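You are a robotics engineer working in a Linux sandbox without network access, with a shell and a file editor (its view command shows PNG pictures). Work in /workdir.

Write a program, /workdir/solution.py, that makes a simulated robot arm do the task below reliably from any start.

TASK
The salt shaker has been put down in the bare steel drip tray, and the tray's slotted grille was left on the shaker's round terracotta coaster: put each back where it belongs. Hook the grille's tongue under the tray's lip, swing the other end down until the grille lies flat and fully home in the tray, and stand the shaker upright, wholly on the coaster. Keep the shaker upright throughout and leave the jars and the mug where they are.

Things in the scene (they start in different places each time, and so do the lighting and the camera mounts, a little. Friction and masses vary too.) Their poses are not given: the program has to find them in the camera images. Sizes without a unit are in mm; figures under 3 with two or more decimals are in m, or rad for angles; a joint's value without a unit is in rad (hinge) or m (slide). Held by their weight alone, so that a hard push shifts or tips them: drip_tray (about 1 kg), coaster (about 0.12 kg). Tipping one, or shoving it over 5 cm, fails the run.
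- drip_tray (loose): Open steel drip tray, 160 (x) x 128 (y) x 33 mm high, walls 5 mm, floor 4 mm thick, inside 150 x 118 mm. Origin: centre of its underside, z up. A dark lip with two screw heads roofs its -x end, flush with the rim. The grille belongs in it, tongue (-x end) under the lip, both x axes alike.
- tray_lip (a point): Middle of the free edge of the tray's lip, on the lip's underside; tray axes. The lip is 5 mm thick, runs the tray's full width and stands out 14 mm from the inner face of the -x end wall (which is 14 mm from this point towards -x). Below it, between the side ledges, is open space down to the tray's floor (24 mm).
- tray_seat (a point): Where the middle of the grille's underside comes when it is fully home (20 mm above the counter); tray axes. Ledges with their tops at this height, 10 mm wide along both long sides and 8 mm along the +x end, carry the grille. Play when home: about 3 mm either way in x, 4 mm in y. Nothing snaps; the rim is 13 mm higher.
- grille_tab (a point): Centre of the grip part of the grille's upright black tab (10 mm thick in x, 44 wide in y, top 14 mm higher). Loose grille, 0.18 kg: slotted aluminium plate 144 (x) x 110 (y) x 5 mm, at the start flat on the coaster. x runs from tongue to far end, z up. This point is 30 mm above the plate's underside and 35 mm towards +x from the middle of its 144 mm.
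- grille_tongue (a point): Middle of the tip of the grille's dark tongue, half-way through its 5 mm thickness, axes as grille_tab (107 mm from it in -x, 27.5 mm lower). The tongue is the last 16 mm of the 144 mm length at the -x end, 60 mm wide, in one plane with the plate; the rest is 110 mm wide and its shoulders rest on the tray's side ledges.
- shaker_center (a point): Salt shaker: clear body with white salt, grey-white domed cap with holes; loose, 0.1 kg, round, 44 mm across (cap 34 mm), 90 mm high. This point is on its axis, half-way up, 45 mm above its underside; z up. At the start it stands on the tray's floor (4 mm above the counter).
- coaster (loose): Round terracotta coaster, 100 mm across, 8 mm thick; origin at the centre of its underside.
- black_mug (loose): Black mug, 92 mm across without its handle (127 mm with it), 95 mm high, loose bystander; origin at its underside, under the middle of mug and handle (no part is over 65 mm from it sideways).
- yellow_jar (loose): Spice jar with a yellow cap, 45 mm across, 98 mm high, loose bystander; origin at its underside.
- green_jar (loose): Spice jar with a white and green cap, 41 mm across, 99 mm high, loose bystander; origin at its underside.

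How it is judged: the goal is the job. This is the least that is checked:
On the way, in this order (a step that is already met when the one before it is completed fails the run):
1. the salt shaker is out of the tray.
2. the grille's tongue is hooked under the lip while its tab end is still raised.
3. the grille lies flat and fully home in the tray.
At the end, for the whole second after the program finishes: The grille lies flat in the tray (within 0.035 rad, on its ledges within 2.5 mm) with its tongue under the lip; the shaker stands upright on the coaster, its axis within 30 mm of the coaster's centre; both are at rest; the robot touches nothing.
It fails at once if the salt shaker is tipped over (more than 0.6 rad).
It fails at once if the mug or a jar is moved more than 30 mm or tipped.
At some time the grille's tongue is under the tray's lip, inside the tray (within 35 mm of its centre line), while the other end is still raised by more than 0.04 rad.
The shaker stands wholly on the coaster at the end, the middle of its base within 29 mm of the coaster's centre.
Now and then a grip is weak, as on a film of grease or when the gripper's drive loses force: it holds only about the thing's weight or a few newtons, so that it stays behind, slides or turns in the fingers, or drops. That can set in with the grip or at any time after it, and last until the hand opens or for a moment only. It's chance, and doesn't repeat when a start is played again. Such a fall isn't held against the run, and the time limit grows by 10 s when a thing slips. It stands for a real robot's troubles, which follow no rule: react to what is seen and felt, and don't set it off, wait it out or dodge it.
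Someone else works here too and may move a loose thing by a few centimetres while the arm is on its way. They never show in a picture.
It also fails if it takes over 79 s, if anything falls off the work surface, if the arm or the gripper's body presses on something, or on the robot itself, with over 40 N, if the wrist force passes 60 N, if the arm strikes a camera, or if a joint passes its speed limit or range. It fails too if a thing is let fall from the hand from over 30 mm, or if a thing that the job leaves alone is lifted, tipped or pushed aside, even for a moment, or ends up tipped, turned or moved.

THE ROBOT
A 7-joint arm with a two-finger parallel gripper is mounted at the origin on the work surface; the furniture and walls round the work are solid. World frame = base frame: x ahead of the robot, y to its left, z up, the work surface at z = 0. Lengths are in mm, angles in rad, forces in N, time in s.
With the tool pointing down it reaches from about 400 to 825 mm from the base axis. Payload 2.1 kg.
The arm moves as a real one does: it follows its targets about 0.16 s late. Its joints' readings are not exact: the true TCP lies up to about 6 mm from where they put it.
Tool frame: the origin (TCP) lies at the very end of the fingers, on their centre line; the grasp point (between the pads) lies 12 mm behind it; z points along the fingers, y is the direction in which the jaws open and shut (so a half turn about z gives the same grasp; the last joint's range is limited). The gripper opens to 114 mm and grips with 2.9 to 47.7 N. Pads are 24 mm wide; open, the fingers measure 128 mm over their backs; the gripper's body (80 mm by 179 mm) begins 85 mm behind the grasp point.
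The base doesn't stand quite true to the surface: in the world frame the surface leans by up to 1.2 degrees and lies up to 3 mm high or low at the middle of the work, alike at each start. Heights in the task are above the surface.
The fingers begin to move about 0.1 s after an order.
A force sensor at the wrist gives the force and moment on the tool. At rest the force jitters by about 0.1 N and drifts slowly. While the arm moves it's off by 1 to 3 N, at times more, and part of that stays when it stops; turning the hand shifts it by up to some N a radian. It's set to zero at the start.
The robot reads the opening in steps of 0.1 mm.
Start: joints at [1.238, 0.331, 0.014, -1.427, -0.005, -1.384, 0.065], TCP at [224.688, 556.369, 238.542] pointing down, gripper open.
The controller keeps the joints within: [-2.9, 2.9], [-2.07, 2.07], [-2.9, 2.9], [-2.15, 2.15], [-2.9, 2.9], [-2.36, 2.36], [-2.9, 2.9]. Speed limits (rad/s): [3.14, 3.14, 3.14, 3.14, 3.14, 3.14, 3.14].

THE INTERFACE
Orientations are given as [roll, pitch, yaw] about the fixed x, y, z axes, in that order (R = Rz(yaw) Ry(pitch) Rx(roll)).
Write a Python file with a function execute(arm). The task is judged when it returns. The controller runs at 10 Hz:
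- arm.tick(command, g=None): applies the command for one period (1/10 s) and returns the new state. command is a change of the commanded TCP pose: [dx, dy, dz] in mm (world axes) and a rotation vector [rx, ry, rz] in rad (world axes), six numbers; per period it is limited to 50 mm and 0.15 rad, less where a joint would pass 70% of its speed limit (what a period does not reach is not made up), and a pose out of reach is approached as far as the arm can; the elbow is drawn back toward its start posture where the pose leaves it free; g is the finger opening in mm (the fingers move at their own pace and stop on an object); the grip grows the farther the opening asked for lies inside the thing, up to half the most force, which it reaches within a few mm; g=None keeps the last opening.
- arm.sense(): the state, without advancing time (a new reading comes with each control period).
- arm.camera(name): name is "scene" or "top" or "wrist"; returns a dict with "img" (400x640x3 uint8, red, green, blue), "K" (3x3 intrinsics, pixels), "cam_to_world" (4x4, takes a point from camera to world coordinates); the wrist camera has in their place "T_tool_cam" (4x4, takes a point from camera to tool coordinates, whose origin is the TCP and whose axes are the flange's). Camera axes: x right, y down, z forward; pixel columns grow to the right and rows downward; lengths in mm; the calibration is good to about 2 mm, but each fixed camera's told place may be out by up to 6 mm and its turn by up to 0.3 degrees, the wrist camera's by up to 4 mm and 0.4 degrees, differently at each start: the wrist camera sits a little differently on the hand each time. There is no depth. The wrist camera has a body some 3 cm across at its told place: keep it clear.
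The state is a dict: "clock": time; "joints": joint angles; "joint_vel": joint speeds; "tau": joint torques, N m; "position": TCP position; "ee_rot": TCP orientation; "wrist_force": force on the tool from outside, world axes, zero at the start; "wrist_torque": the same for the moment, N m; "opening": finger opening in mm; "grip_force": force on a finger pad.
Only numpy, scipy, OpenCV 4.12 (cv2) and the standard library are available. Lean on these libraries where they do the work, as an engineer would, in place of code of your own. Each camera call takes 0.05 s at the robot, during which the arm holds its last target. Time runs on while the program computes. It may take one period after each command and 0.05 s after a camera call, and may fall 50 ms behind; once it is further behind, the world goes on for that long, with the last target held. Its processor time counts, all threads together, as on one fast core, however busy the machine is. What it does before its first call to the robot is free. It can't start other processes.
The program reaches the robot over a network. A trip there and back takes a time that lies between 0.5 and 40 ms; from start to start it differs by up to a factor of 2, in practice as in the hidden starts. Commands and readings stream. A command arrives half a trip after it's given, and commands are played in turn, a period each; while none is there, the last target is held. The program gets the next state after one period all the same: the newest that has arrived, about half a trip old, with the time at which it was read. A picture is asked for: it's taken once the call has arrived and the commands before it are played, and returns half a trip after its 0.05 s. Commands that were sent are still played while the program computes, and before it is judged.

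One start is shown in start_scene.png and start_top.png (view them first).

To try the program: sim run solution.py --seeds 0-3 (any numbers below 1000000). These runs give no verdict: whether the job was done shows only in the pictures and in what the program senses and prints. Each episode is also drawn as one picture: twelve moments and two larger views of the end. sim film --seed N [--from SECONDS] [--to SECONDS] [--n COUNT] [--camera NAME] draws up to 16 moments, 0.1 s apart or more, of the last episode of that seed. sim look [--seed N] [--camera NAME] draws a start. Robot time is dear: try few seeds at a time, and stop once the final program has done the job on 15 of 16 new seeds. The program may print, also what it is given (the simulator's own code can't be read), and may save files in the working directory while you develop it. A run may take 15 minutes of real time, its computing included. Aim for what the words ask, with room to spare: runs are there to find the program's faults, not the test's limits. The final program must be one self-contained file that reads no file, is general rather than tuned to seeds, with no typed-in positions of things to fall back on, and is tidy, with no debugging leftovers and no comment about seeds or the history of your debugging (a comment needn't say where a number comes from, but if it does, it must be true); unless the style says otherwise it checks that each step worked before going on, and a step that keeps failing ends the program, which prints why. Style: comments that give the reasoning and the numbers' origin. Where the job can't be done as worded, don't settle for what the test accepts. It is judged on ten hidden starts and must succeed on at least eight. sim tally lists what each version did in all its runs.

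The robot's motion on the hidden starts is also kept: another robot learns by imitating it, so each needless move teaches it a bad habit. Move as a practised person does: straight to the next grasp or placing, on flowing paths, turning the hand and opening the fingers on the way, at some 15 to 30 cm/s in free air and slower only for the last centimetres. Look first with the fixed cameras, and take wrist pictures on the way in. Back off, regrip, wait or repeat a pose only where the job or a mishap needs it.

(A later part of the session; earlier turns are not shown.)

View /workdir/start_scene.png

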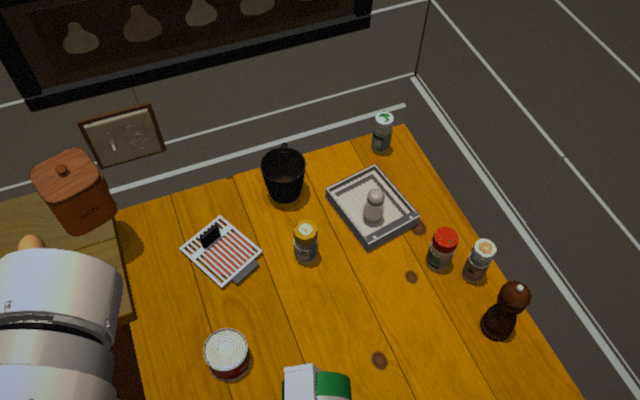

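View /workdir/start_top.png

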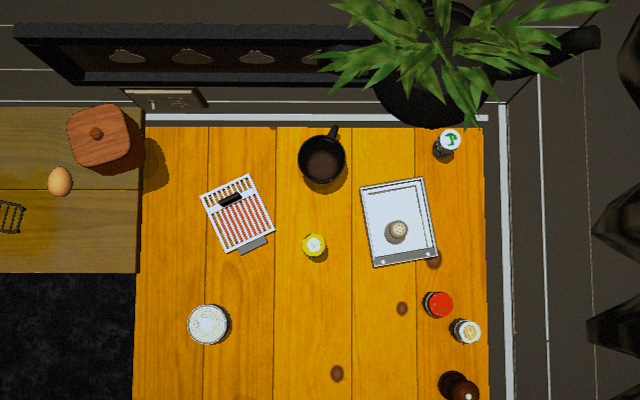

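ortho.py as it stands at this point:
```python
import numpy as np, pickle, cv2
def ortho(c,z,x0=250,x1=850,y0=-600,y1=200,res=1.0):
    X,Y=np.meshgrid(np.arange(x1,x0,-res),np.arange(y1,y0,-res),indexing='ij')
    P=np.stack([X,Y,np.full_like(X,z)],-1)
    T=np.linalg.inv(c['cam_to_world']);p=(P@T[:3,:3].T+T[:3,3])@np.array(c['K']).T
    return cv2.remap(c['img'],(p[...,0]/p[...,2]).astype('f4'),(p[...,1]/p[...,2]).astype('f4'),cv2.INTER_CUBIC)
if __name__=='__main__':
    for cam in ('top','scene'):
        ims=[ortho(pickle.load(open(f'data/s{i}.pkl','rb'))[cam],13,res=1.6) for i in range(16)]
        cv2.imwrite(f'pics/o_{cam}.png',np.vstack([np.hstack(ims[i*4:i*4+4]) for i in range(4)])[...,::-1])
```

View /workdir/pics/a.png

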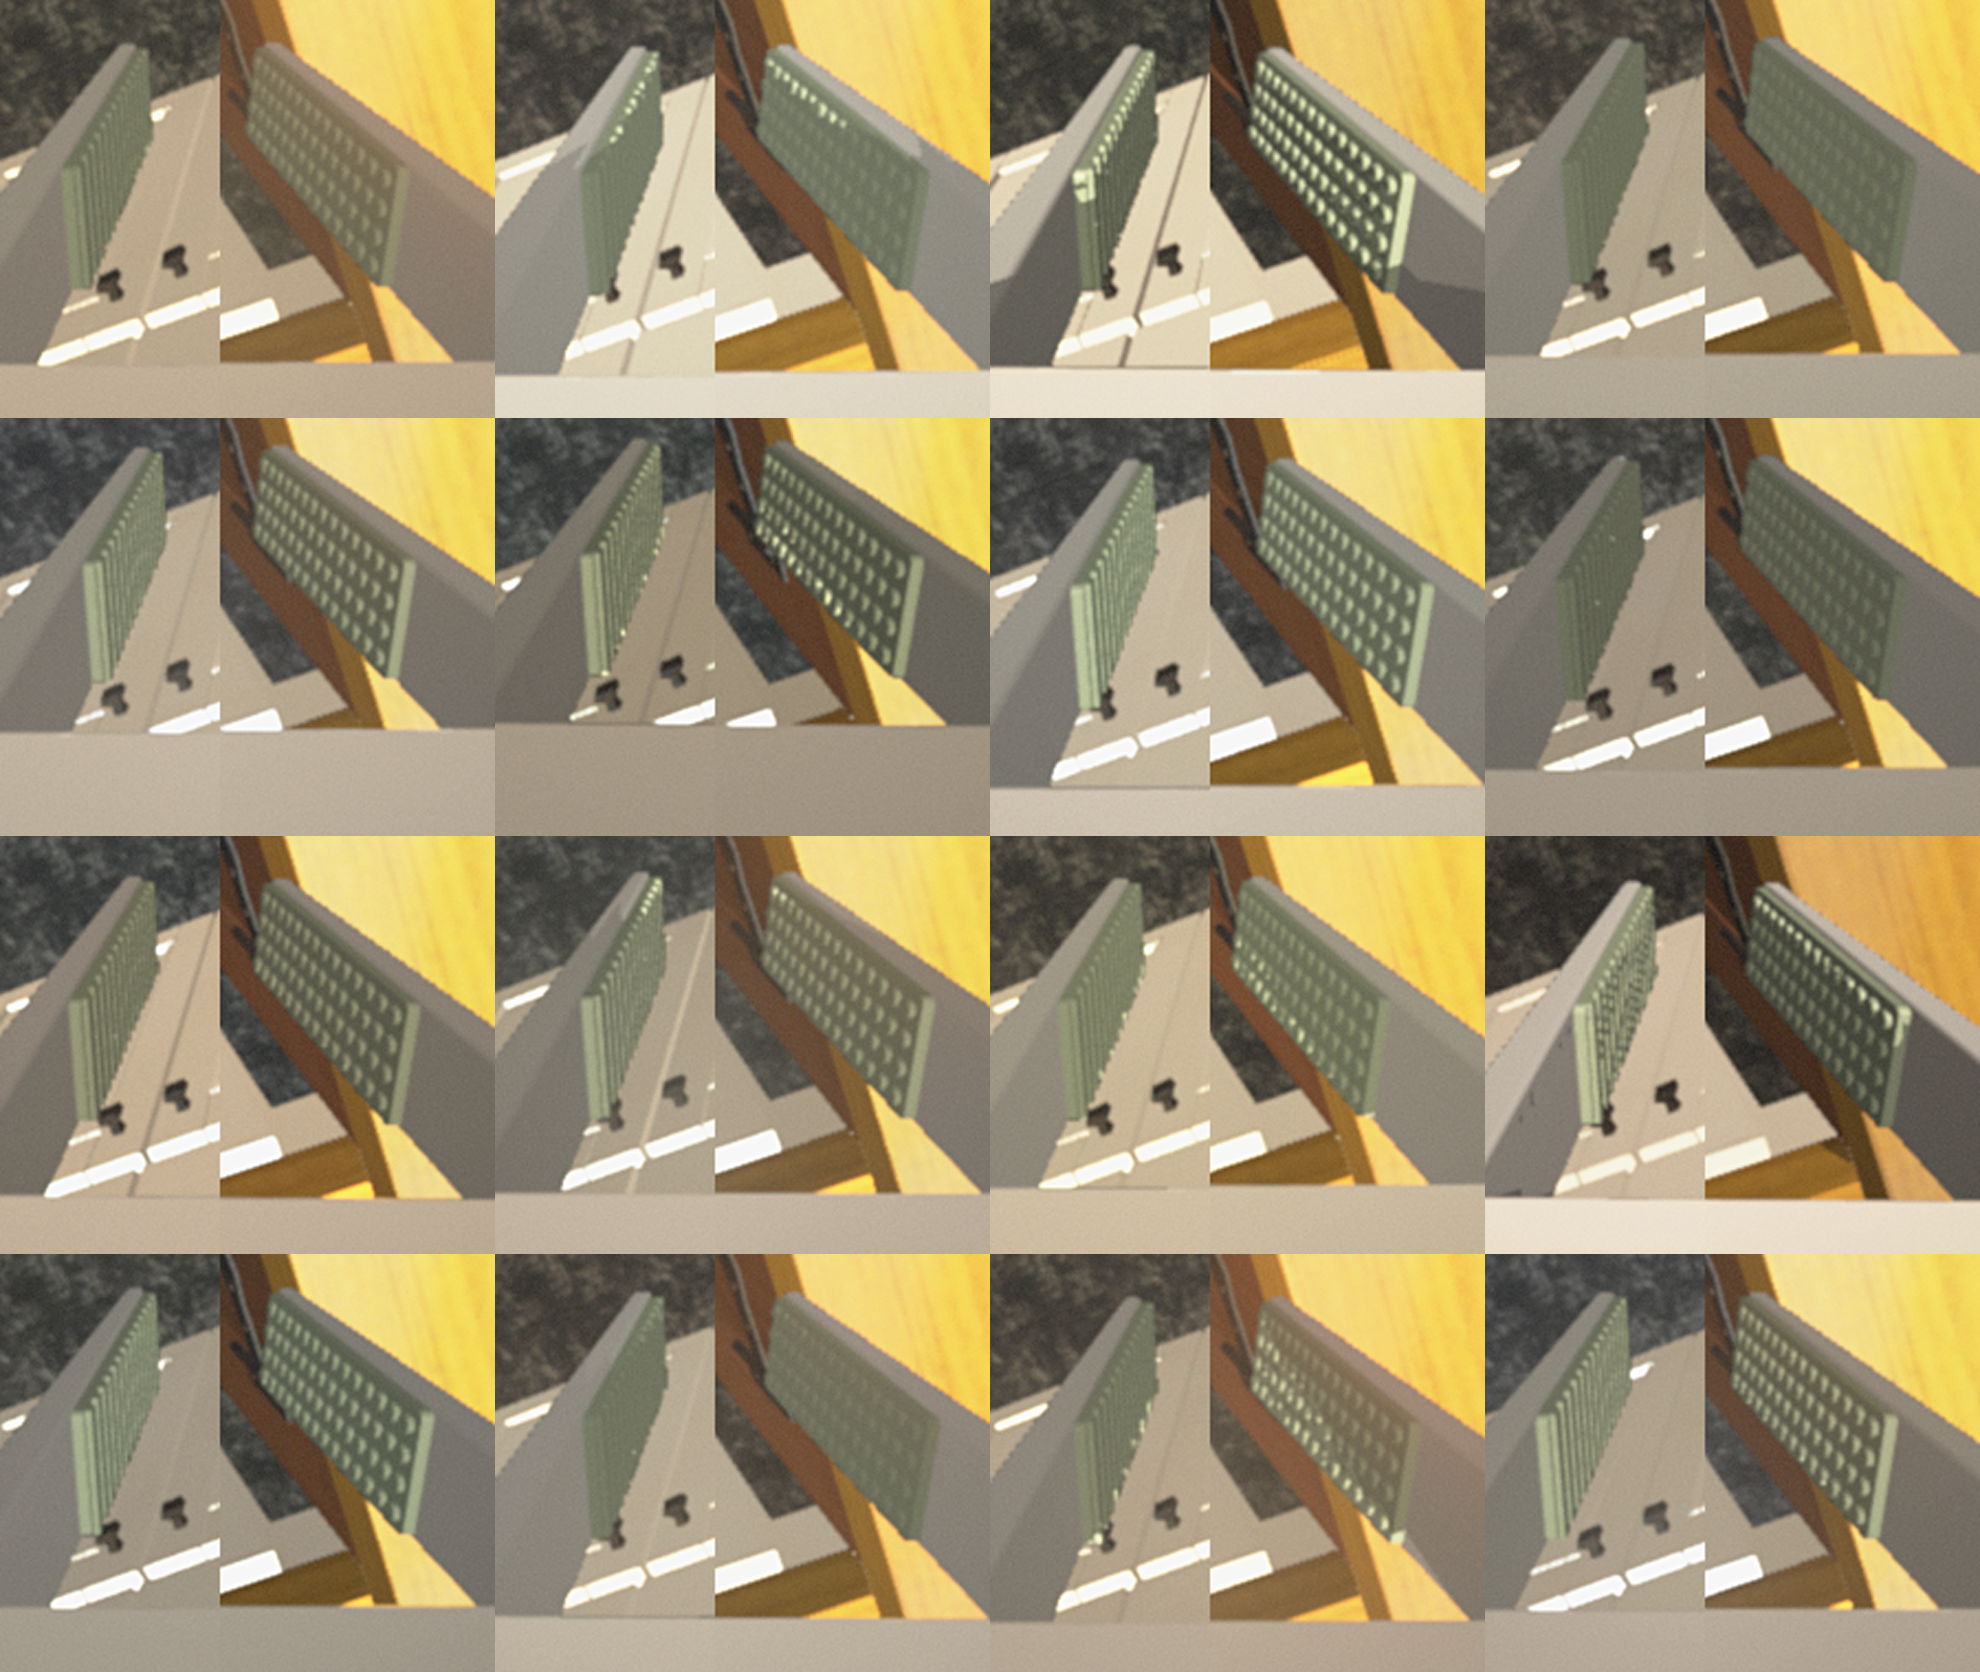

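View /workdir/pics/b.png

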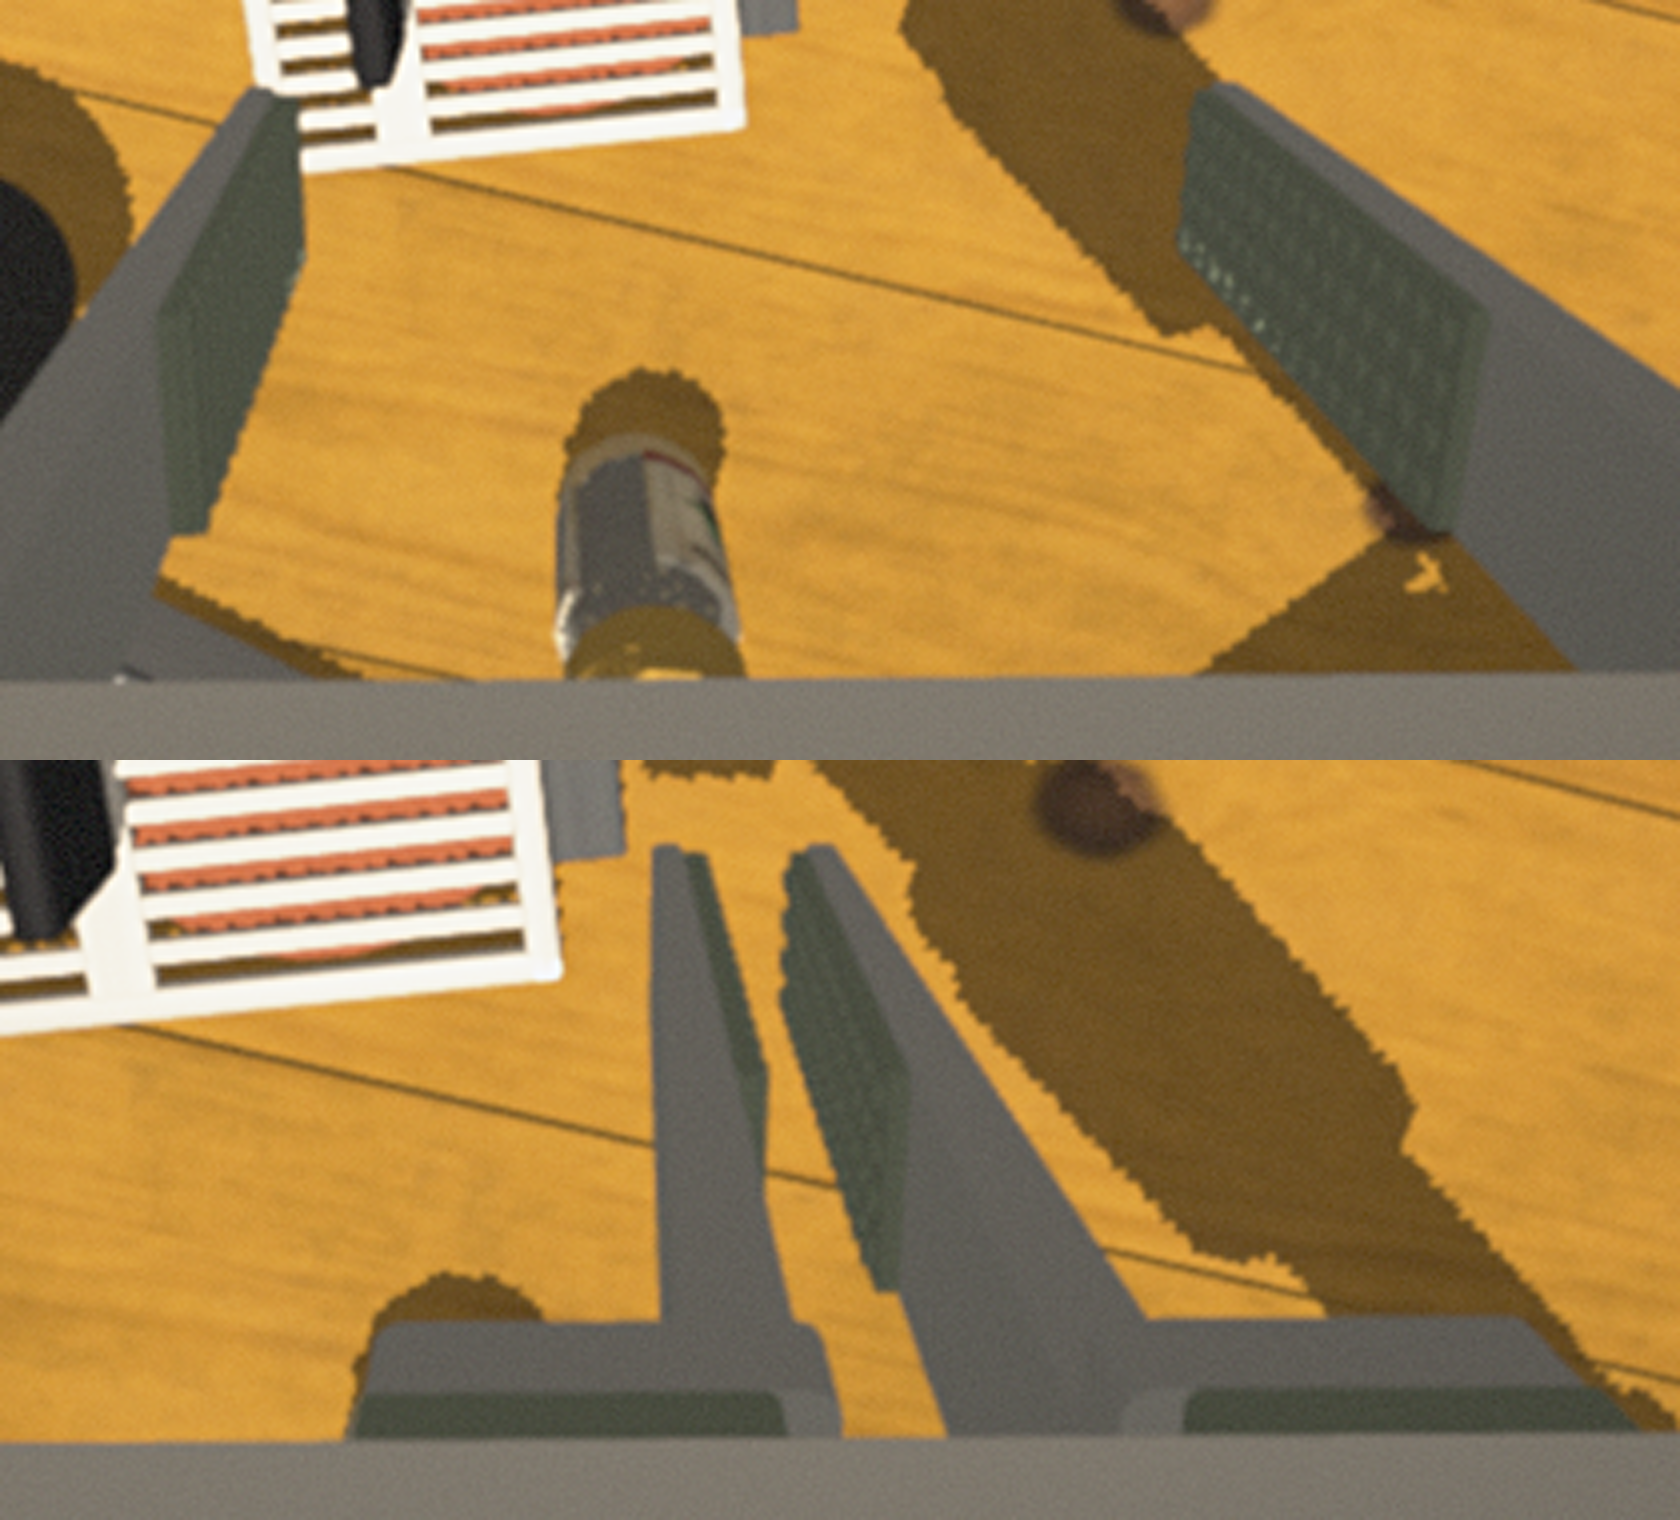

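```bash
cd /workdir; cat > kin.py <<'E'
import pickle,numpy as np
from scipy.optimize import least_squares
from scipy.spatial.transform import Rotation as Ro
def fk(q,x,sg):
    R=np.eye(3);p=np.zeros(3)
    for i in range(7):
        p=p+R@x[3*i:3*i+3]
        R=R@Ro.from_rotvec(np.array([0,0,1.] if i%2==0 else [0,1.,0])*sg[i]*q[i]).as_matrix()
    return p+R@x[21:24],R
if __name__=='__main__':
    import itertools
    log,pics=pickle.load(open('data/ex0.pkl','rb'))
    S=[l[2] for l in log[::3]]
    best=[]
    for sg in itertools.product([1,-1],repeat=7):
        Rs=[fk(s['joints'],np.zeros(24),sg)[1].T@Ro.from_euler('xyz',s['ee_rot']).as_matrix() for s in S[::8]]
        best.append((np.std(Rs,0).sum(),sg,np.round(np.mean(Rs,0),3)))
    best.sort(key=lambda b:b[0]);print(best[0],best[1][:2]);sg=best[0][1]
    f=lambda x:np.r_[np.concatenate([fk(s['joints'],x,sg)[0]-s['position'] for s in S]),x*1e-5]
    r=least_squares(f,np.zeros(24));print(np.round(r.x.reshape(-1,3),1),np.abs(r.fun).max())
    pickle.dump((r.x,sg,best[0][2]),open('data/kin.pkl','wb'))
E
python3 kin.py
python3 - <<'E'
import pickle,numpy as np,cv2
log,pics=pickle.load(open('/workdir/data/ex0.pkl','rb'))
r=[p[4]['img'] for p in pics if p[1]=='rest']
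src=np.float32([[1090,897],[1577,846],[1622,1243],[1167,1287]]);src=(src-[960,720]+.5)/3-.5+[100,90]
dst=np.float32([[0,0],[128,0],[128,110],[0,110]])*8+[80,80]
H=cv2.getPerspectiveTransform(src.astype('f4'),dst.astype('f4'))
cv2.imwrite('/workdir/pics/a.png',cv2.warpPerspective(r[5],H,(1300,1040),flags=cv2.INTER_CUBIC)[...,::-1])
E
```

View /workdir/pics/a.png

```text
(np.float64(1.7609519514500715e-15), (1, 1, 1, -1, 1, -1, 1), array([[-1., -0.,  0.],
       [ 0., -1.,  0.],
       [ 0.,  0.,  1.]])) (np.float64(0.01812515574247888), (1, -1, 1, 1, 1, 1, 1))
[[ -0.   -0.  106.8]
 [ -0.   33.2 106.8]
 [  0.   33.2 237.5]
 [ -0.  -33.7 237.5]
 [ -0.  -33.7 225.8]
 [  0.  -18.  225.8]
 [ -0.  -18.  170.1]
 [ -0.   -0.  170.1]] 0.0023751500797433386
```

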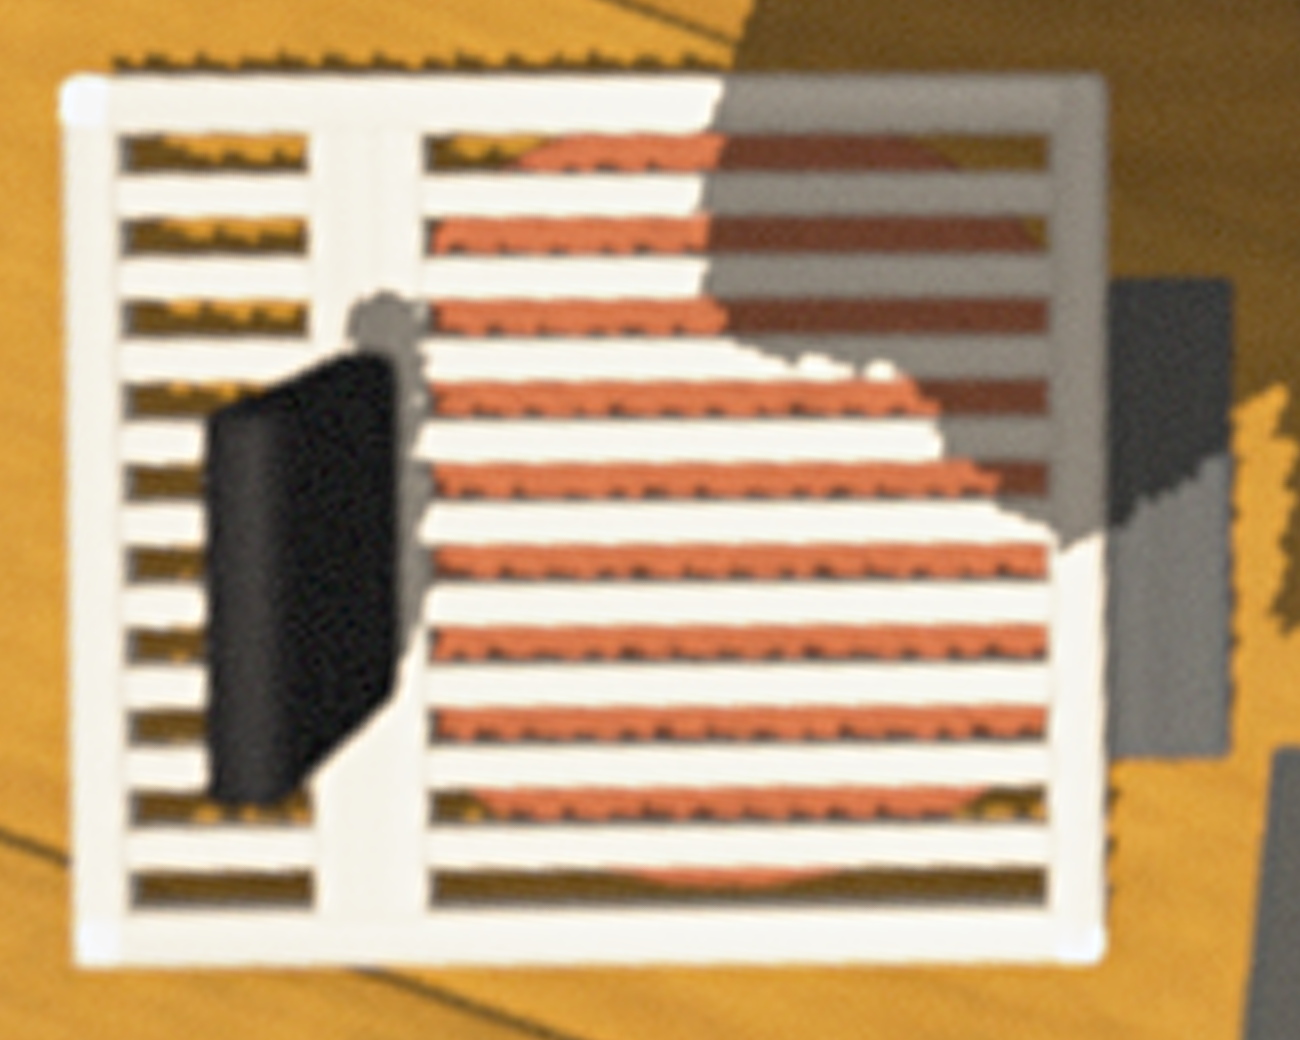

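```bash
cd /workdir; cat > vis.py <<'E'
import cv2
import numpy as np
from scipy.spatial.transform import Rotation

cv2.setNumThreads(1)

def pose(p=(0, 0, 0), rotvec=(0, 0, 0)):
    T = np.eye(4)
    T[:3, :3] = Rotation.from_rotvec(rotvec).as_matrix()
    T[:3, 3] = p
    return T

def inv(T):
    return np.linalg.inv(T)

def at(T, p):
    return np.asarray(p, float) @ T[:3, :3].T + T[:3, 3]

def gap(A, B):
    D = inv(A) @ B
    return np.r_[D[:3, 3], Rotation.from_matrix(D[:3, :3]).as_rotvec()]

def yaw_of(T):
    return np.arctan2(T[1, 0], T[0, 0])

def edge_points(segments, step):
    rows = []
    for a, b, out, depth in segments:
        a, b = np.array(a, float), np.array(b, float)
        length = np.linalg.norm(b - a)
        n = max(1, int(length / step))
        for u in (np.arange(n) + 0.5) / n:
            rows.append(np.r_[a + u * (b - a), (b - a) / length, out, depth])
    return np.array(rows)

def box_sides(x0, x1, y0, y1, z, depth, inset=3, sign=1):
    return [((x0 + inset, y0, z), (x1 - inset, y0, z), (0, -sign, 0), depth),
            ((x0 + inset, y1, z), (x1 - inset, y1, z), (0, sign, 0), depth),
            ((x1, y0 + inset, z), (x1, y1 - inset, z), (sign, 0, 0), depth),
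            ((x0, y0 + inset, z), (x0, y1 - inset, z), (-sign, 0, 0), depth)]

TRAY_EDGES = edge_points(box_sides(-80, 80, -64, 64, 33, 33), 4)
GRILLE_OUTLINE = edge_points(
    box_sides(-56, 72, -55, 55, 5, 5)[:3] + box_sides(-72, -56, -30, 30, 5, 5)
    [:2] + [((-72, -28, 5), (-72, 28, 5), (-1, 0, 0), 5),
       ((-56, 33, 5), (-56, 53, 5), (-1, 0, 0), 5), ((-56, -53, 5), (-56, -33, 5), (-1, 0, 0), 5)], 4)
def slots(pitch=10.2,w=4.9):
  return edge_points(
    [s for y in (np.arange(10) - 4.5) * pitch for x0, x1 in ((-50, 28), (42, 66))
     for s in box_sides(x0, x1, y - w/2, y + w/2, 5, 5, inset=2, sign=-1)], 15)
GRILLE_SLOTS = slots()

class View:
    def __init__(self, img, K, T):
        self.img, self.K, self.T = img, np.asarray(K, float), T
        r, g, b = cv2.split(img.astype(np.float32))
        self.light = r + g + b
        self.tint = r - b
        self.warm = self.tint / (self.light + 15)
        coarse = self.warm[::4, ::4]
        self.wood = self.warm / np.median(coarse[coarse > 0.22]) if (coarse > 0.22).any() else self.warm
        self.clear = np.ones(img.shape[:2], np.float32)

    def project(self, points):
        p = at(inv(self.T), points) @ self.K.T
        return p[..., :2] / np.maximum(p[..., 2:], 1)

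    def sample(self, layer, uv):
        uv = np.atleast_2d(uv).astype(np.float32)
        return cv2.remap(layer, uv.reshape(len(uv), -1, 2), None, cv2.INTER_LINEAR).reshape(uv.shape[:-1])

    def plan(self, layer, origin, size, step):
        """size=(nx,ny); origin pose"""
        H = self.K @ (inv(self.T) @ origin)[:3, [0, 1, 3]] @ np.diag([step, step, 1])
        return cv2.warpPerspective(layer, H, size, flags=cv2.INTER_LINEAR | cv2.WARP_INVERSE_MAP)

    def ray_hit(self, uv, z):
        d = self.T[:3, :3] @ np.linalg.solve(self.K, [uv[0], uv[1], 1])
        return self.T[:3, 3] + d * (z - self.T[2, 3]) / d[2]

def measure_edges(view, edges, T, reach):
    eye = at(inv(T), view.T[:3, 3])
    p, tangent, out = edges[:, :3].copy(), edges[:, 3:6], edges[:, 6:9]
    p[:, 2] -= edges[:, 9] * (np.sum((eye - p) * out, 1) > 0)
    uv, ahead, aside = view.project(at(T, np.stack([p, p + tangent, p + out])))
    normal = (ahead - uv) @ [[0, 1], [-1, 0]]
    normal *= (np.sign(np.sum(normal * (aside - uv), 1)) / np.linalg.norm(normal, axis=1))[:, None]
    t = np.arange(-reach - 1, reach + 1.01, 0.5)
    line = uv[:, None] + t[:, None] * normal[:, None]
    clear = view.sample(view.clear, line) > 0.99
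    wood = view.sample(view.wood, line)
    rise = (wood[:, 4:] - wood[:, :-4]) * (clear[:, 4:] & clear[:, :-4])
    t = t[2:-2]
    best = np.argmax(np.minimum(rise, 0.7) * (1 - 0.4 * np.abs(t) / reach) + 0.1 * rise, 1)
    found = rise[np.arange(len(p)), best] > 0.25
    tint = view.sample(view.tint, uv[:, None] + (t[best, None] + np.arange(-2, 2.01, 0.5))[..., None] * normal[:, None])
    share = np.clip((tint - tint[:, :1]) / np.maximum(tint[:, -1:] - tint[:, :1], 5), 0, 1)
    offset = t[best] + 2.25 - 0.5 * share.sum(1)
    return p, uv, normal, offset, found, clear[:, len(t) // 2 + 2]

def fit(view, edges, guess, sigma, reaches, start=None):
    T = guess if start is None else start
    prior = np.diag(1 / np.square(sigma))
    for reach in reaches:
        p, uv, normal, offset, found, seen = measure_edges(view, edges, T, reach)
        C = inv(view.T) @ T
        q = at(C, p)
        slope = np.c_[normal, -np.sum(normal * q[:, :2], 1) / q[:, 2]] * (view.K[0, 0] / q[:, 2:]) @ C[:3, :3]
        J = np.c_[slope, np.cross(p, slope)]
        away, step = gap(guess, T), np.zeros(6)
        for scale in (reach, reach / 2, reach / 4, reach / 6):
            scale = max(scale, 0.5)
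            w = found / (1 + ((offset - J @ step) / scale) ** 2) ** 2 / max(scale, 1.0) ** 2
            step = np.linalg.solve(J.T * w @ J + prior, J.T * w @ offset - prior @ away)
        T = T @ pose(step[:3], step[3:])
    res = offset - J @ step
    good = found & (np.abs(res) < 1)
    fit.last=(uv+offset[:,None]*normal,good,found,res)
    return T, good.sum() / max(seen.sum(), 1), good.sum()

def stencil(rects, core, yaw, step):
    n = int(125 / step)
    x, y = np.meshgrid(*[np.arange(-n, n + 1) * step] * 2)
    c, s = np.cos(yaw), np.sin(yaw)
    x, y = c * x + s * y, np.abs(c * y - s * x)
    out = np.min([np.maximum(np.maximum(x0 - x, x - x1), y - w) for x0, x1, w in rects], 0)
    inside, ring = (out < 0) & (out > -core), (out > 0) & (out < 12)
    return (ring / ring.sum() - inside / inside.sum()).astype(np.float32)

TRAY_SHAPE = ([(-80, 80, 64)], 20, 18)
GRILLE_SHAPE = ([(-56, 72, 55), (-72, -40, 30)], 7, 3)

def search(view, shape, centre, span, yaws, step=3.0):
    rects, core, height = shape
    n = int(span / step) + int(125 / step)
    origin = pose(np.asarray(centre, float) + [-n * step, -n * step, height])
    plan = view.plan((np.clip(view.wood, 0, 1) - 0.5) * view.clear, origin, (2 * n + 1,) * 2, step)
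    best = []
    for yaw in yaws:
        _, score, _, cell = cv2.minMaxLoc(cv2.matchTemplate(plan, stencil(rects, core, yaw, step), cv2.TM_CCORR))
        best.append((score, yaw, cell))
    score, yaw, cell = max(best)
    return pose(np.r_[(np.array(cell) - int(span / step)) * step, 0] + centre, (0, 0, yaw)), score
E
cat > t1.py <<'E'
from vis import *
import pickle,time
np.set_printoptions(precision=1,suppress=True,linewidth=200)
def sh(T): return np.r_[T[:3,3],np.degrees(Rotation.from_matrix(T[:3,:3]).as_euler('xyz'))]
FL=[30,30,.01,1e-4,1e-4,.3]
for i in range(16):
    d=pickle.load(open(f'data/s{i}.pkl','rb'))
    v=View(d['top']['img'],d['top']['K'],d['top']['cam_to_world']);v2=View(d['scene']['img'],d['scene']['K'],d['scene']['cam_to_world'])
    t=time.time()
    T,s=search(v,TRAY_SHAPE,[500,0,0],450,np.arange(-1.57,1.57,.17),4)
    G,s2=search(v,GRILLE_SHAPE,[500,0,8],450,np.arange(-3.14,3.14,.15),4)
    t1=time.time()-t
    T1,q,n=fit(v,TRAY_EDGES,T,FL,(8,4,2));G1,q2,n=fit(v,GRILLE_OUTLINE,G,FL,(8,4,2))
    t2=time.time()-t
    T2,q3,n=fit(v2,TRAY_EDGES,T1,FL,(8,4,2))
    print(i,'%.2f %.2f %.2f %.2f %.2f t %.3f %.3f'%(s,s2,q,q2,q3,t1,t2),sh(T1)[[0,1,5]],(sh(T2)-sh(T1))[[0,1,5]],sh(G1)[[0,1,5]],(sh(G)-sh(G1))[[0,1,5]])
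log,pics=pickle.load(open('data/ex0.pkl','rb'))
def tool(s):
    T=np.eye(4);T[:3,:3]=Rotation.from_euler('xyz',s['ee_rot']).as_matrix();T[:3,3]=s['position'];return T
c=pics[0][4];v=View(c['img'],c['K'],c['cam_to_world'])
T0=fit(v,TRAY_EDGES,search(v,TRAY_SHAPE,[500,0,0],450,np.arange(-1.57,1.57,.17),4)[0],FL,(8,4,2))[0]
G0=fit(v,GRILLE_OUTLINE,search(v,GRILLE_SHAPE,[500,0,8],450,np.arange(-3.14,3.14,.15),4)[0],FL,(8,4,2))[0]
print(sh(T0),sh(G0))
S=[30,30,6,.03,.03,.3]
for n,tag,k,s0,c,s1 in pics[3:]:
    if n!='wrist':continue
    v=View(c['img'],c['K'],tool(s1)@c['T_tool_cam'])
    T,q,n=fit(v,TRAY_EDGES,T0,S,(24,12,6,3,2));r1=np.std(fit.last[3][fit.last[1]]) if n else 0
    G,q2,n2=fit(v,GRILLE_OUTLINE,G0,S,(24,12,6,3,2));r2=np.std(fit.last[3][fit.last[1]]) if n2 else 0
    G2,q3,n3=fit(v,np.r_[GRILLE_OUTLINE,GRILLE_SLOTS],G,S,(2,2))
    print(tag,s1['position'],s1['position']-s0['position'],'T',sh(T) if q>.6 else '','%.2f %.2f'%(q,r1),'G',sh(G) if q2>.6 else '','%.2f %.2f'%(q2,r2),sh(G2) if q2>.6 else '','%.2f'%q3)
    if q2>.9 and tag=='rest':
        res=fit.last[3][len(GRILLE_OUTLINE):];g=fit.last[1][len(GRILLE_OUTLINE):];E=GRILLE_SLOTS
        print('   ',np.array([10*np.median(res[g&(E[:,7]!=0)&(abs(E[:,1]-y)<.01)]) for y in np.unique(E[E[:,7]!=0,1])]),np.array([10*np.median(res[g&(E[:,6]!=0)&(E[:,0]==x)]) for x in (-50,28,42,66)]))
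E
python3 t1.py 2>&1 | grep -v Warn
```

```text
  return _methods._mean(a, axis=axis, dtype=dtype,
  ret = ret.dtype.type(ret / rcount)
0 0.74 0.74 1.00 0.94 1.00 t 0.131 0.137 [ 397.1 -285.9   15.5] [ 4.9 -5.1 -0.2] [439.4  60.5  -9.9] [ 0.6 -0.5  1.9]
1 0.65 0.77 1.00 1.00 0.99 t 0.102 0.106 [459.8  29.7 -16.9] [-5.5 -2.3 -0.5] [ 435.9 -268.3   20.1] [ 0.1  0.3 -2.3]
2 0.67 0.66 0.94 0.94 0.94 t 0.084 0.089 [449.7  31.9 -14.3] [-6.2  3.8 -0.4] [ 422.3 -279.    -4.1] [ 1.7 -1.  -3.9]
3 0.71 0.67 0.85 1.00 0.96 t 0.089 0.095 [ 390.6 -299.3    2.8] [ 2.1  6.7 -0.3] [431.7  20.9  -3.9] [ 0.3 -0.9 -4.1]
4 0.79 0.64 1.00 0.99 1.00 t 0.108 0.114 [ 403.7 -281.1   14.5] [ 4.1 -2.2  0.3] [462.   43.2  -2.8] [2.  0.8 3.4]
5 0.74 0.70 1.00 1.00 0.99 t 0.119 0.124 [ 386.6 -294.8   -7.6] [ 5.5 -0.6  0.2] [467.4  46.7  -4. ] [ 0.6  1.3 -4. ]
6 0.70 0.71 1.00 1.00 0.65 t 0.122 0.129 [452.7  29.8  -3.9] [ 7.5  3.9 -0.7] [ 429.1 -294.3  -28.1] [-1.1 -1.7  2.9]
7 0.77 0.77 0.74 1.00 1.00 t 0.120 0.126 [ 402.7 -276.3   -9.5] [-8.1  3.3 -0.6] [455.3  44.6 -13.8] [ 0.7 -0.6 -2.8]
8 0.76 0.73 1.00 1.00 0.67 t 0.120 0.126 [439.7  29.6  -4.5] [10.2 -0.  -0.6] [ 414.3 -279.9  -22. ] [ 1.7 -0.1 -3.2]
9 0.78 0.73 0.83 1.00 1.00 t 0.117 0.123 [ 428.2 -272.     9.3] [-9.6  2.3 -0.2] [468.1  30.8 -28.3] [-0.1  1.2  3.1]
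10 0.67 0.67 0.99 1.00 0.80 t 0.112 0.119 [465.5  29.9 -12.2] [ 5.1  0.5 -0.8] [ 417.7 -296.     4.2] [ 2.3  0.  -3.6]
11 0.66 0.80 0.99 1.00 0.99 t 0.112 0.118 [432.5  34.8 -16.2] [ 4.3 -1.  -0.4] [ 386.5 -276.3    9.4] [ 1.5  0.3 -0.2]
12 0.79 0.77 1.00 1.00 0.80 t 0.112 0.118 [460.5  31.3   8.9] [ 2.4 -7.5 -0.5] [ 384.5 -270.3   15.8] [-0.5 -1.7  2. ]
13 0.69 0.73 0.72 1.00 1.00 t 0.110 0.117 [ 393.2 -272.3   -8.3] [-5.3 -0.8 -0.4] [473.9  45.1 -24.2] [ 2.1 -1.1 -1.1]
14 0.68 0.75 0.80 1.00 1.00 t 0.109 0.113 [ 416.4 -283.1   12.6] [ 1.9  0.7 -0.4] [459.5  41.9   8.6] [0.5 2.1 0.6]
15 0.69 0.78 0.96 1.00 0.99 t 0.096 0.100 [456.1  49.4 -15.7] [ 0.9 -6.5 -0.4] [ 420.4 -296.1    3.1] [-0.4  0.1 -2.5]
[459.8  29.7   0.   -0.   -0.  -16.8] [ 435.8 -268.3    8.    -0.    -0.    20.1]
rest [444.4  60.  202.8] [-0.4 -0.4 -0.1] T [448.5  30.4   8.7   1.1   0.5 -15.8] 1.00 0.14 G [ 431.5 -264.1   10.3    0.2   -0.1   21.3] 1.00 0.29 [ 432.  -263.    12.5   -0.6   -0.5   21.4] 0.68
    [ nan  nan  nan  nan  nan  nan  nan  nan  nan  nan  nan  nan -0.7  nan -4.2 -9.2 -9.4 -7.9 -9.8 -1.3] [nan nan nan nan]
rest [463.2  49.3 151.1] [-0. -0. -0.] T [450.9  32.3   9.9   1.5  -1.3 -15.9] 0.95 0.31 G  0.00 0.00  0.00
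rest [483.2  54.3  71.4] [-0.1 -0.1 -0.2] T [450.9  32.2   8.8   1.2  -1.1 -15.8] 0.85 0.28 G  0.00 0.00  0.00
mv [ 428.  -146.7  186.4] [ -3.7 -20.9   2.6] T  0.53 0.11 G [ 430.2 -276.2    8.7    0.6   -0.2   21.9] 1.00 0.27 [ 430.4 -276.7    9.6    0.9   -1.2   22.1] 0.92
mv [ 420.  -195.7  192.2] [ -0.5 -16.2   2. ] T  0.27 0.20 G [ 431.2 -275.1   10.1    0.5   -1.1   22. ] 1.00 0.20 [ 431.1 -275.2    9.6    0.9   -1.5   22. ] 0.95
mv [ 412.1 -236.5  197.1] [ -0.8 -13.1   1.6] T  0.35 0.23 G [ 429.9 -271.7   10.1    1.1   -0.9   21.6] 1.00 0.25 [ 429.9 -271.6    9.5    0.9   -1.5   21.6] 0.95
mv [ 404.7 -270.3  201.1] [ -1.6 -11.9   1.3] T  0.38 0.14 G [ 430.  -269.4   10.     1.5   -0.6   21.5] 1.00 0.26 [ 429.9 -269.1    9.2    1.2   -1.2   21.3] 0.93
rest [ 404.3 -291.1  202.8] [ 0.1 -0.2  0.3] T  0.18 0.52 G [ 430.7 -261.     9.2    1.4   -0.7   21.1] 0.93 0.26 [ 430.6 -260.7    8.4    1.4   -1.3   20.9] 0.90
    [ 4.9 -2.7  4.7 -2.4  3.8 -1.5  3.  -1.5  1.  -2.3 -1.6 -2.6 -2.6  0.  -3.6  0.  -4.6 -0.8 -8.7 -1.7] [ 6.6  2.6 -0.8  3.5]
mv [ 403.5 -290.9  193.7] [ 0.  -0.1 -4.3] T  0.16 0.45 G [ 430.7 -261.1    6.     1.4   -0.6   21.1] 0.92 0.25 [ 430.6 -260.7    5.1    1.4   -1.1   21.1] 0.89
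mv [ 403.4 -290.9  171.1] [-0.1  0.1 -9. ] T  0.39 0.28 G [ 430.4 -260.7    2.5    1.4   -0.5   21.2] 0.91 0.28 [ 430.3 -260.3    1.7    1.4   -1.    21. ] 0.89
mv [ 403.4 -290.8  146. ] [-0.1  0.2 -8.8] T  0.51 0.05 G [ 430.5 -260.8    2.4    1.5   -0.6   21.2] 0.90 0.25 [ 430.4 -260.5    1.8    1.4   -0.9   21. ] 0.86
rest [ 403.1 -290.5  115.9] [-0.   0.  -0.1] T  0.00 0.00 G [ 430.6 -261.     8.2    1.6   -0.8   21.1] 0.91 0.27 [ 430.5 -260.7    7.8    1.5   -1.1   21. ] 0.85
    [ 6.2 -6.   4.  -3.8  1.7 -3.2  0.8 -2.7 -0.5 -3.5 -1.5 -2.4 -2.9  1.3 -4.7  0.7 -6.3 -1.3 -5.1  1.4] [6.7 1.1 1.3 7.1]
rest [ 353.2 -290.8  117.2] [ 0.1  0.1 -0. ] T [448.7  -6.7  -1.3   0.   -0.3  15.3] 0.88 0.07 G [ 430.6 -261.1    9.4    1.3   -0.1   21.2] 0.99 0.34 [ 430.6 -260.7    8.8    1.3   -0.4   21.2] 0.87
    [ 8.1 -6.8  6.3 -4.9  3.9 -4.2  2.6 -2.4  0.7 -5.1 -0.9 -1.  -2.5 -0.9 -4.4 -0.  -6.2 -1.8 -4.6  4.6] [ 9.7 -1.4  2.2  6.1]
rest [ 403.5 -230.7  133.1] [ 0. -0.  0.] T [447.4  33.    7.8   0.2   0.7 -15.8] 1.00 0.18 G [ 429.9 -263.8    7.6    0.5   -0.4   21.4] 0.99 0.23 [ 429.9 -264.     7.5    1.5   -0.7   21.4] 0.92
    [ 0.8 -4.4 -0.7 -5.2 -0.4 -2.8  0.7 -1.6 -1.1  1.1 -1.   2.2 -1.6  3.  -0.9  3.4 -1.1  7.6 -3.5  3.7] [ 1.9  4.6 -1.7  nan]
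rest [ 453.3 -130.8  132.2] [-0.  0.  0.] T [447.7  31.9   8.6   1.9   0.1 -16.1] 0.99 0.24 G [ 430.5 -265.2    6.6    1.1    0.2   21. ] 0.74 0.21 [ 430.5 -265.     7.6    1.9   -0.3   21.3] 0.70
rest [381.7  38.9 131.5] [-0.3 -0.1 -0.4] T [449.2  30.4   9.5   0.4   0.7 -15.8] 0.91 0.23 G  0.00 0.00  0.00
rest [343.8  39.1 132.2] [-0.2 -0.1 -0. ] T [448.9  30.7   9.7   0.3   0.5 -15.7] 1.00 0.23 G  0.00 0.00  0.00
```

```bash
cd /workdir; cat > t2.py <<'E'
from vis import *
import pickle
from scipy.optimize import least_squares
np.set_printoptions(precision=2,suppress=True,linewidth=200)
log,pics=pickle.load(open('data/ex0.pkl','rb'));c=pics[2][4];K=c['K'];C=c['T_tool_cam'];print(C)
def tri(obs):
    def f(x):
        r=[]
        for s,o,u,v in obs:
            p=at(inv(C),[x[0],x[3]+s*(o/2+x[1]),x[2]])@K.T
            r+=list(p[:2]/p[2]-((np.array([u,v])+.5)/4-.5+[180,210]))
        return r+[x[3]*1e-3]
    r=least_squares(f,[0,0,0,0.]);return r.x,np.abs(r.fun).max()
O=113.5
print('tip outer',tri([(-1,O,250,88),(1,O,1232,84),(-1,10,653,87),(1,10,835,86)]))
print('pad near',tri([(-1,O,298,98),(1,O,1195,92),(-1,10,707,96),(1,10,790,95)]))
print('pad far',tri([(-1,O,306,255),(1,O,1178,245),(1,10,780,245)]))
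print('pad rear far',tri([(-1,O,207,532),(1,O,1425,530),(1,10,878,530)]))
print('pad rear near',tri([(-1,O,157,315),(1,O,1492,312),(1,10,912,315)]))
print('root outer',tri([(-1,10,662,560),(1,10,1148,558),(-1,O,(154.5-180)*4,566)]))
print('base end',tri([(-1,10,375,565),(1,10,1520,555),(-1,O,(59-180)*4,570)]))
E
python3 t2.py
```

```text
[[  -0.     -0.97   -0.25   74.17]
 [   1.     -0.     -0.    -21.13]
 [   0.     -0.25    0.97 -178.94]
 [   0.      0.      0.      1.  ]]
tip outer (array([8.78, 6.77, 0.74, 1.63]), np.float64(0.5118186880026485))
pad near (array([ 8.8 ,  0.28, -2.63,  1.87]), np.float64(0.7663699831529129))
pad far (array([-11.97,  -0.05,  -3.58,   1.67]), np.float64(1.62356848613814))
pad rear far (array([-14.39,   0.87, -57.97,   2.45]), np.float64(0.2804305036195842))
pad rear near (array([  9.38,   2.81, -60.05,   1.87]), np.float64(0.4403771713660376))
root outer (array([  8.78,  11.46, -92.87,   1.78]), np.float64(1.1112020777430303))
base end (array([  15.9 ,   29.48, -102.43,    1.8 ]), np.float64(1.9963802053396762))
```

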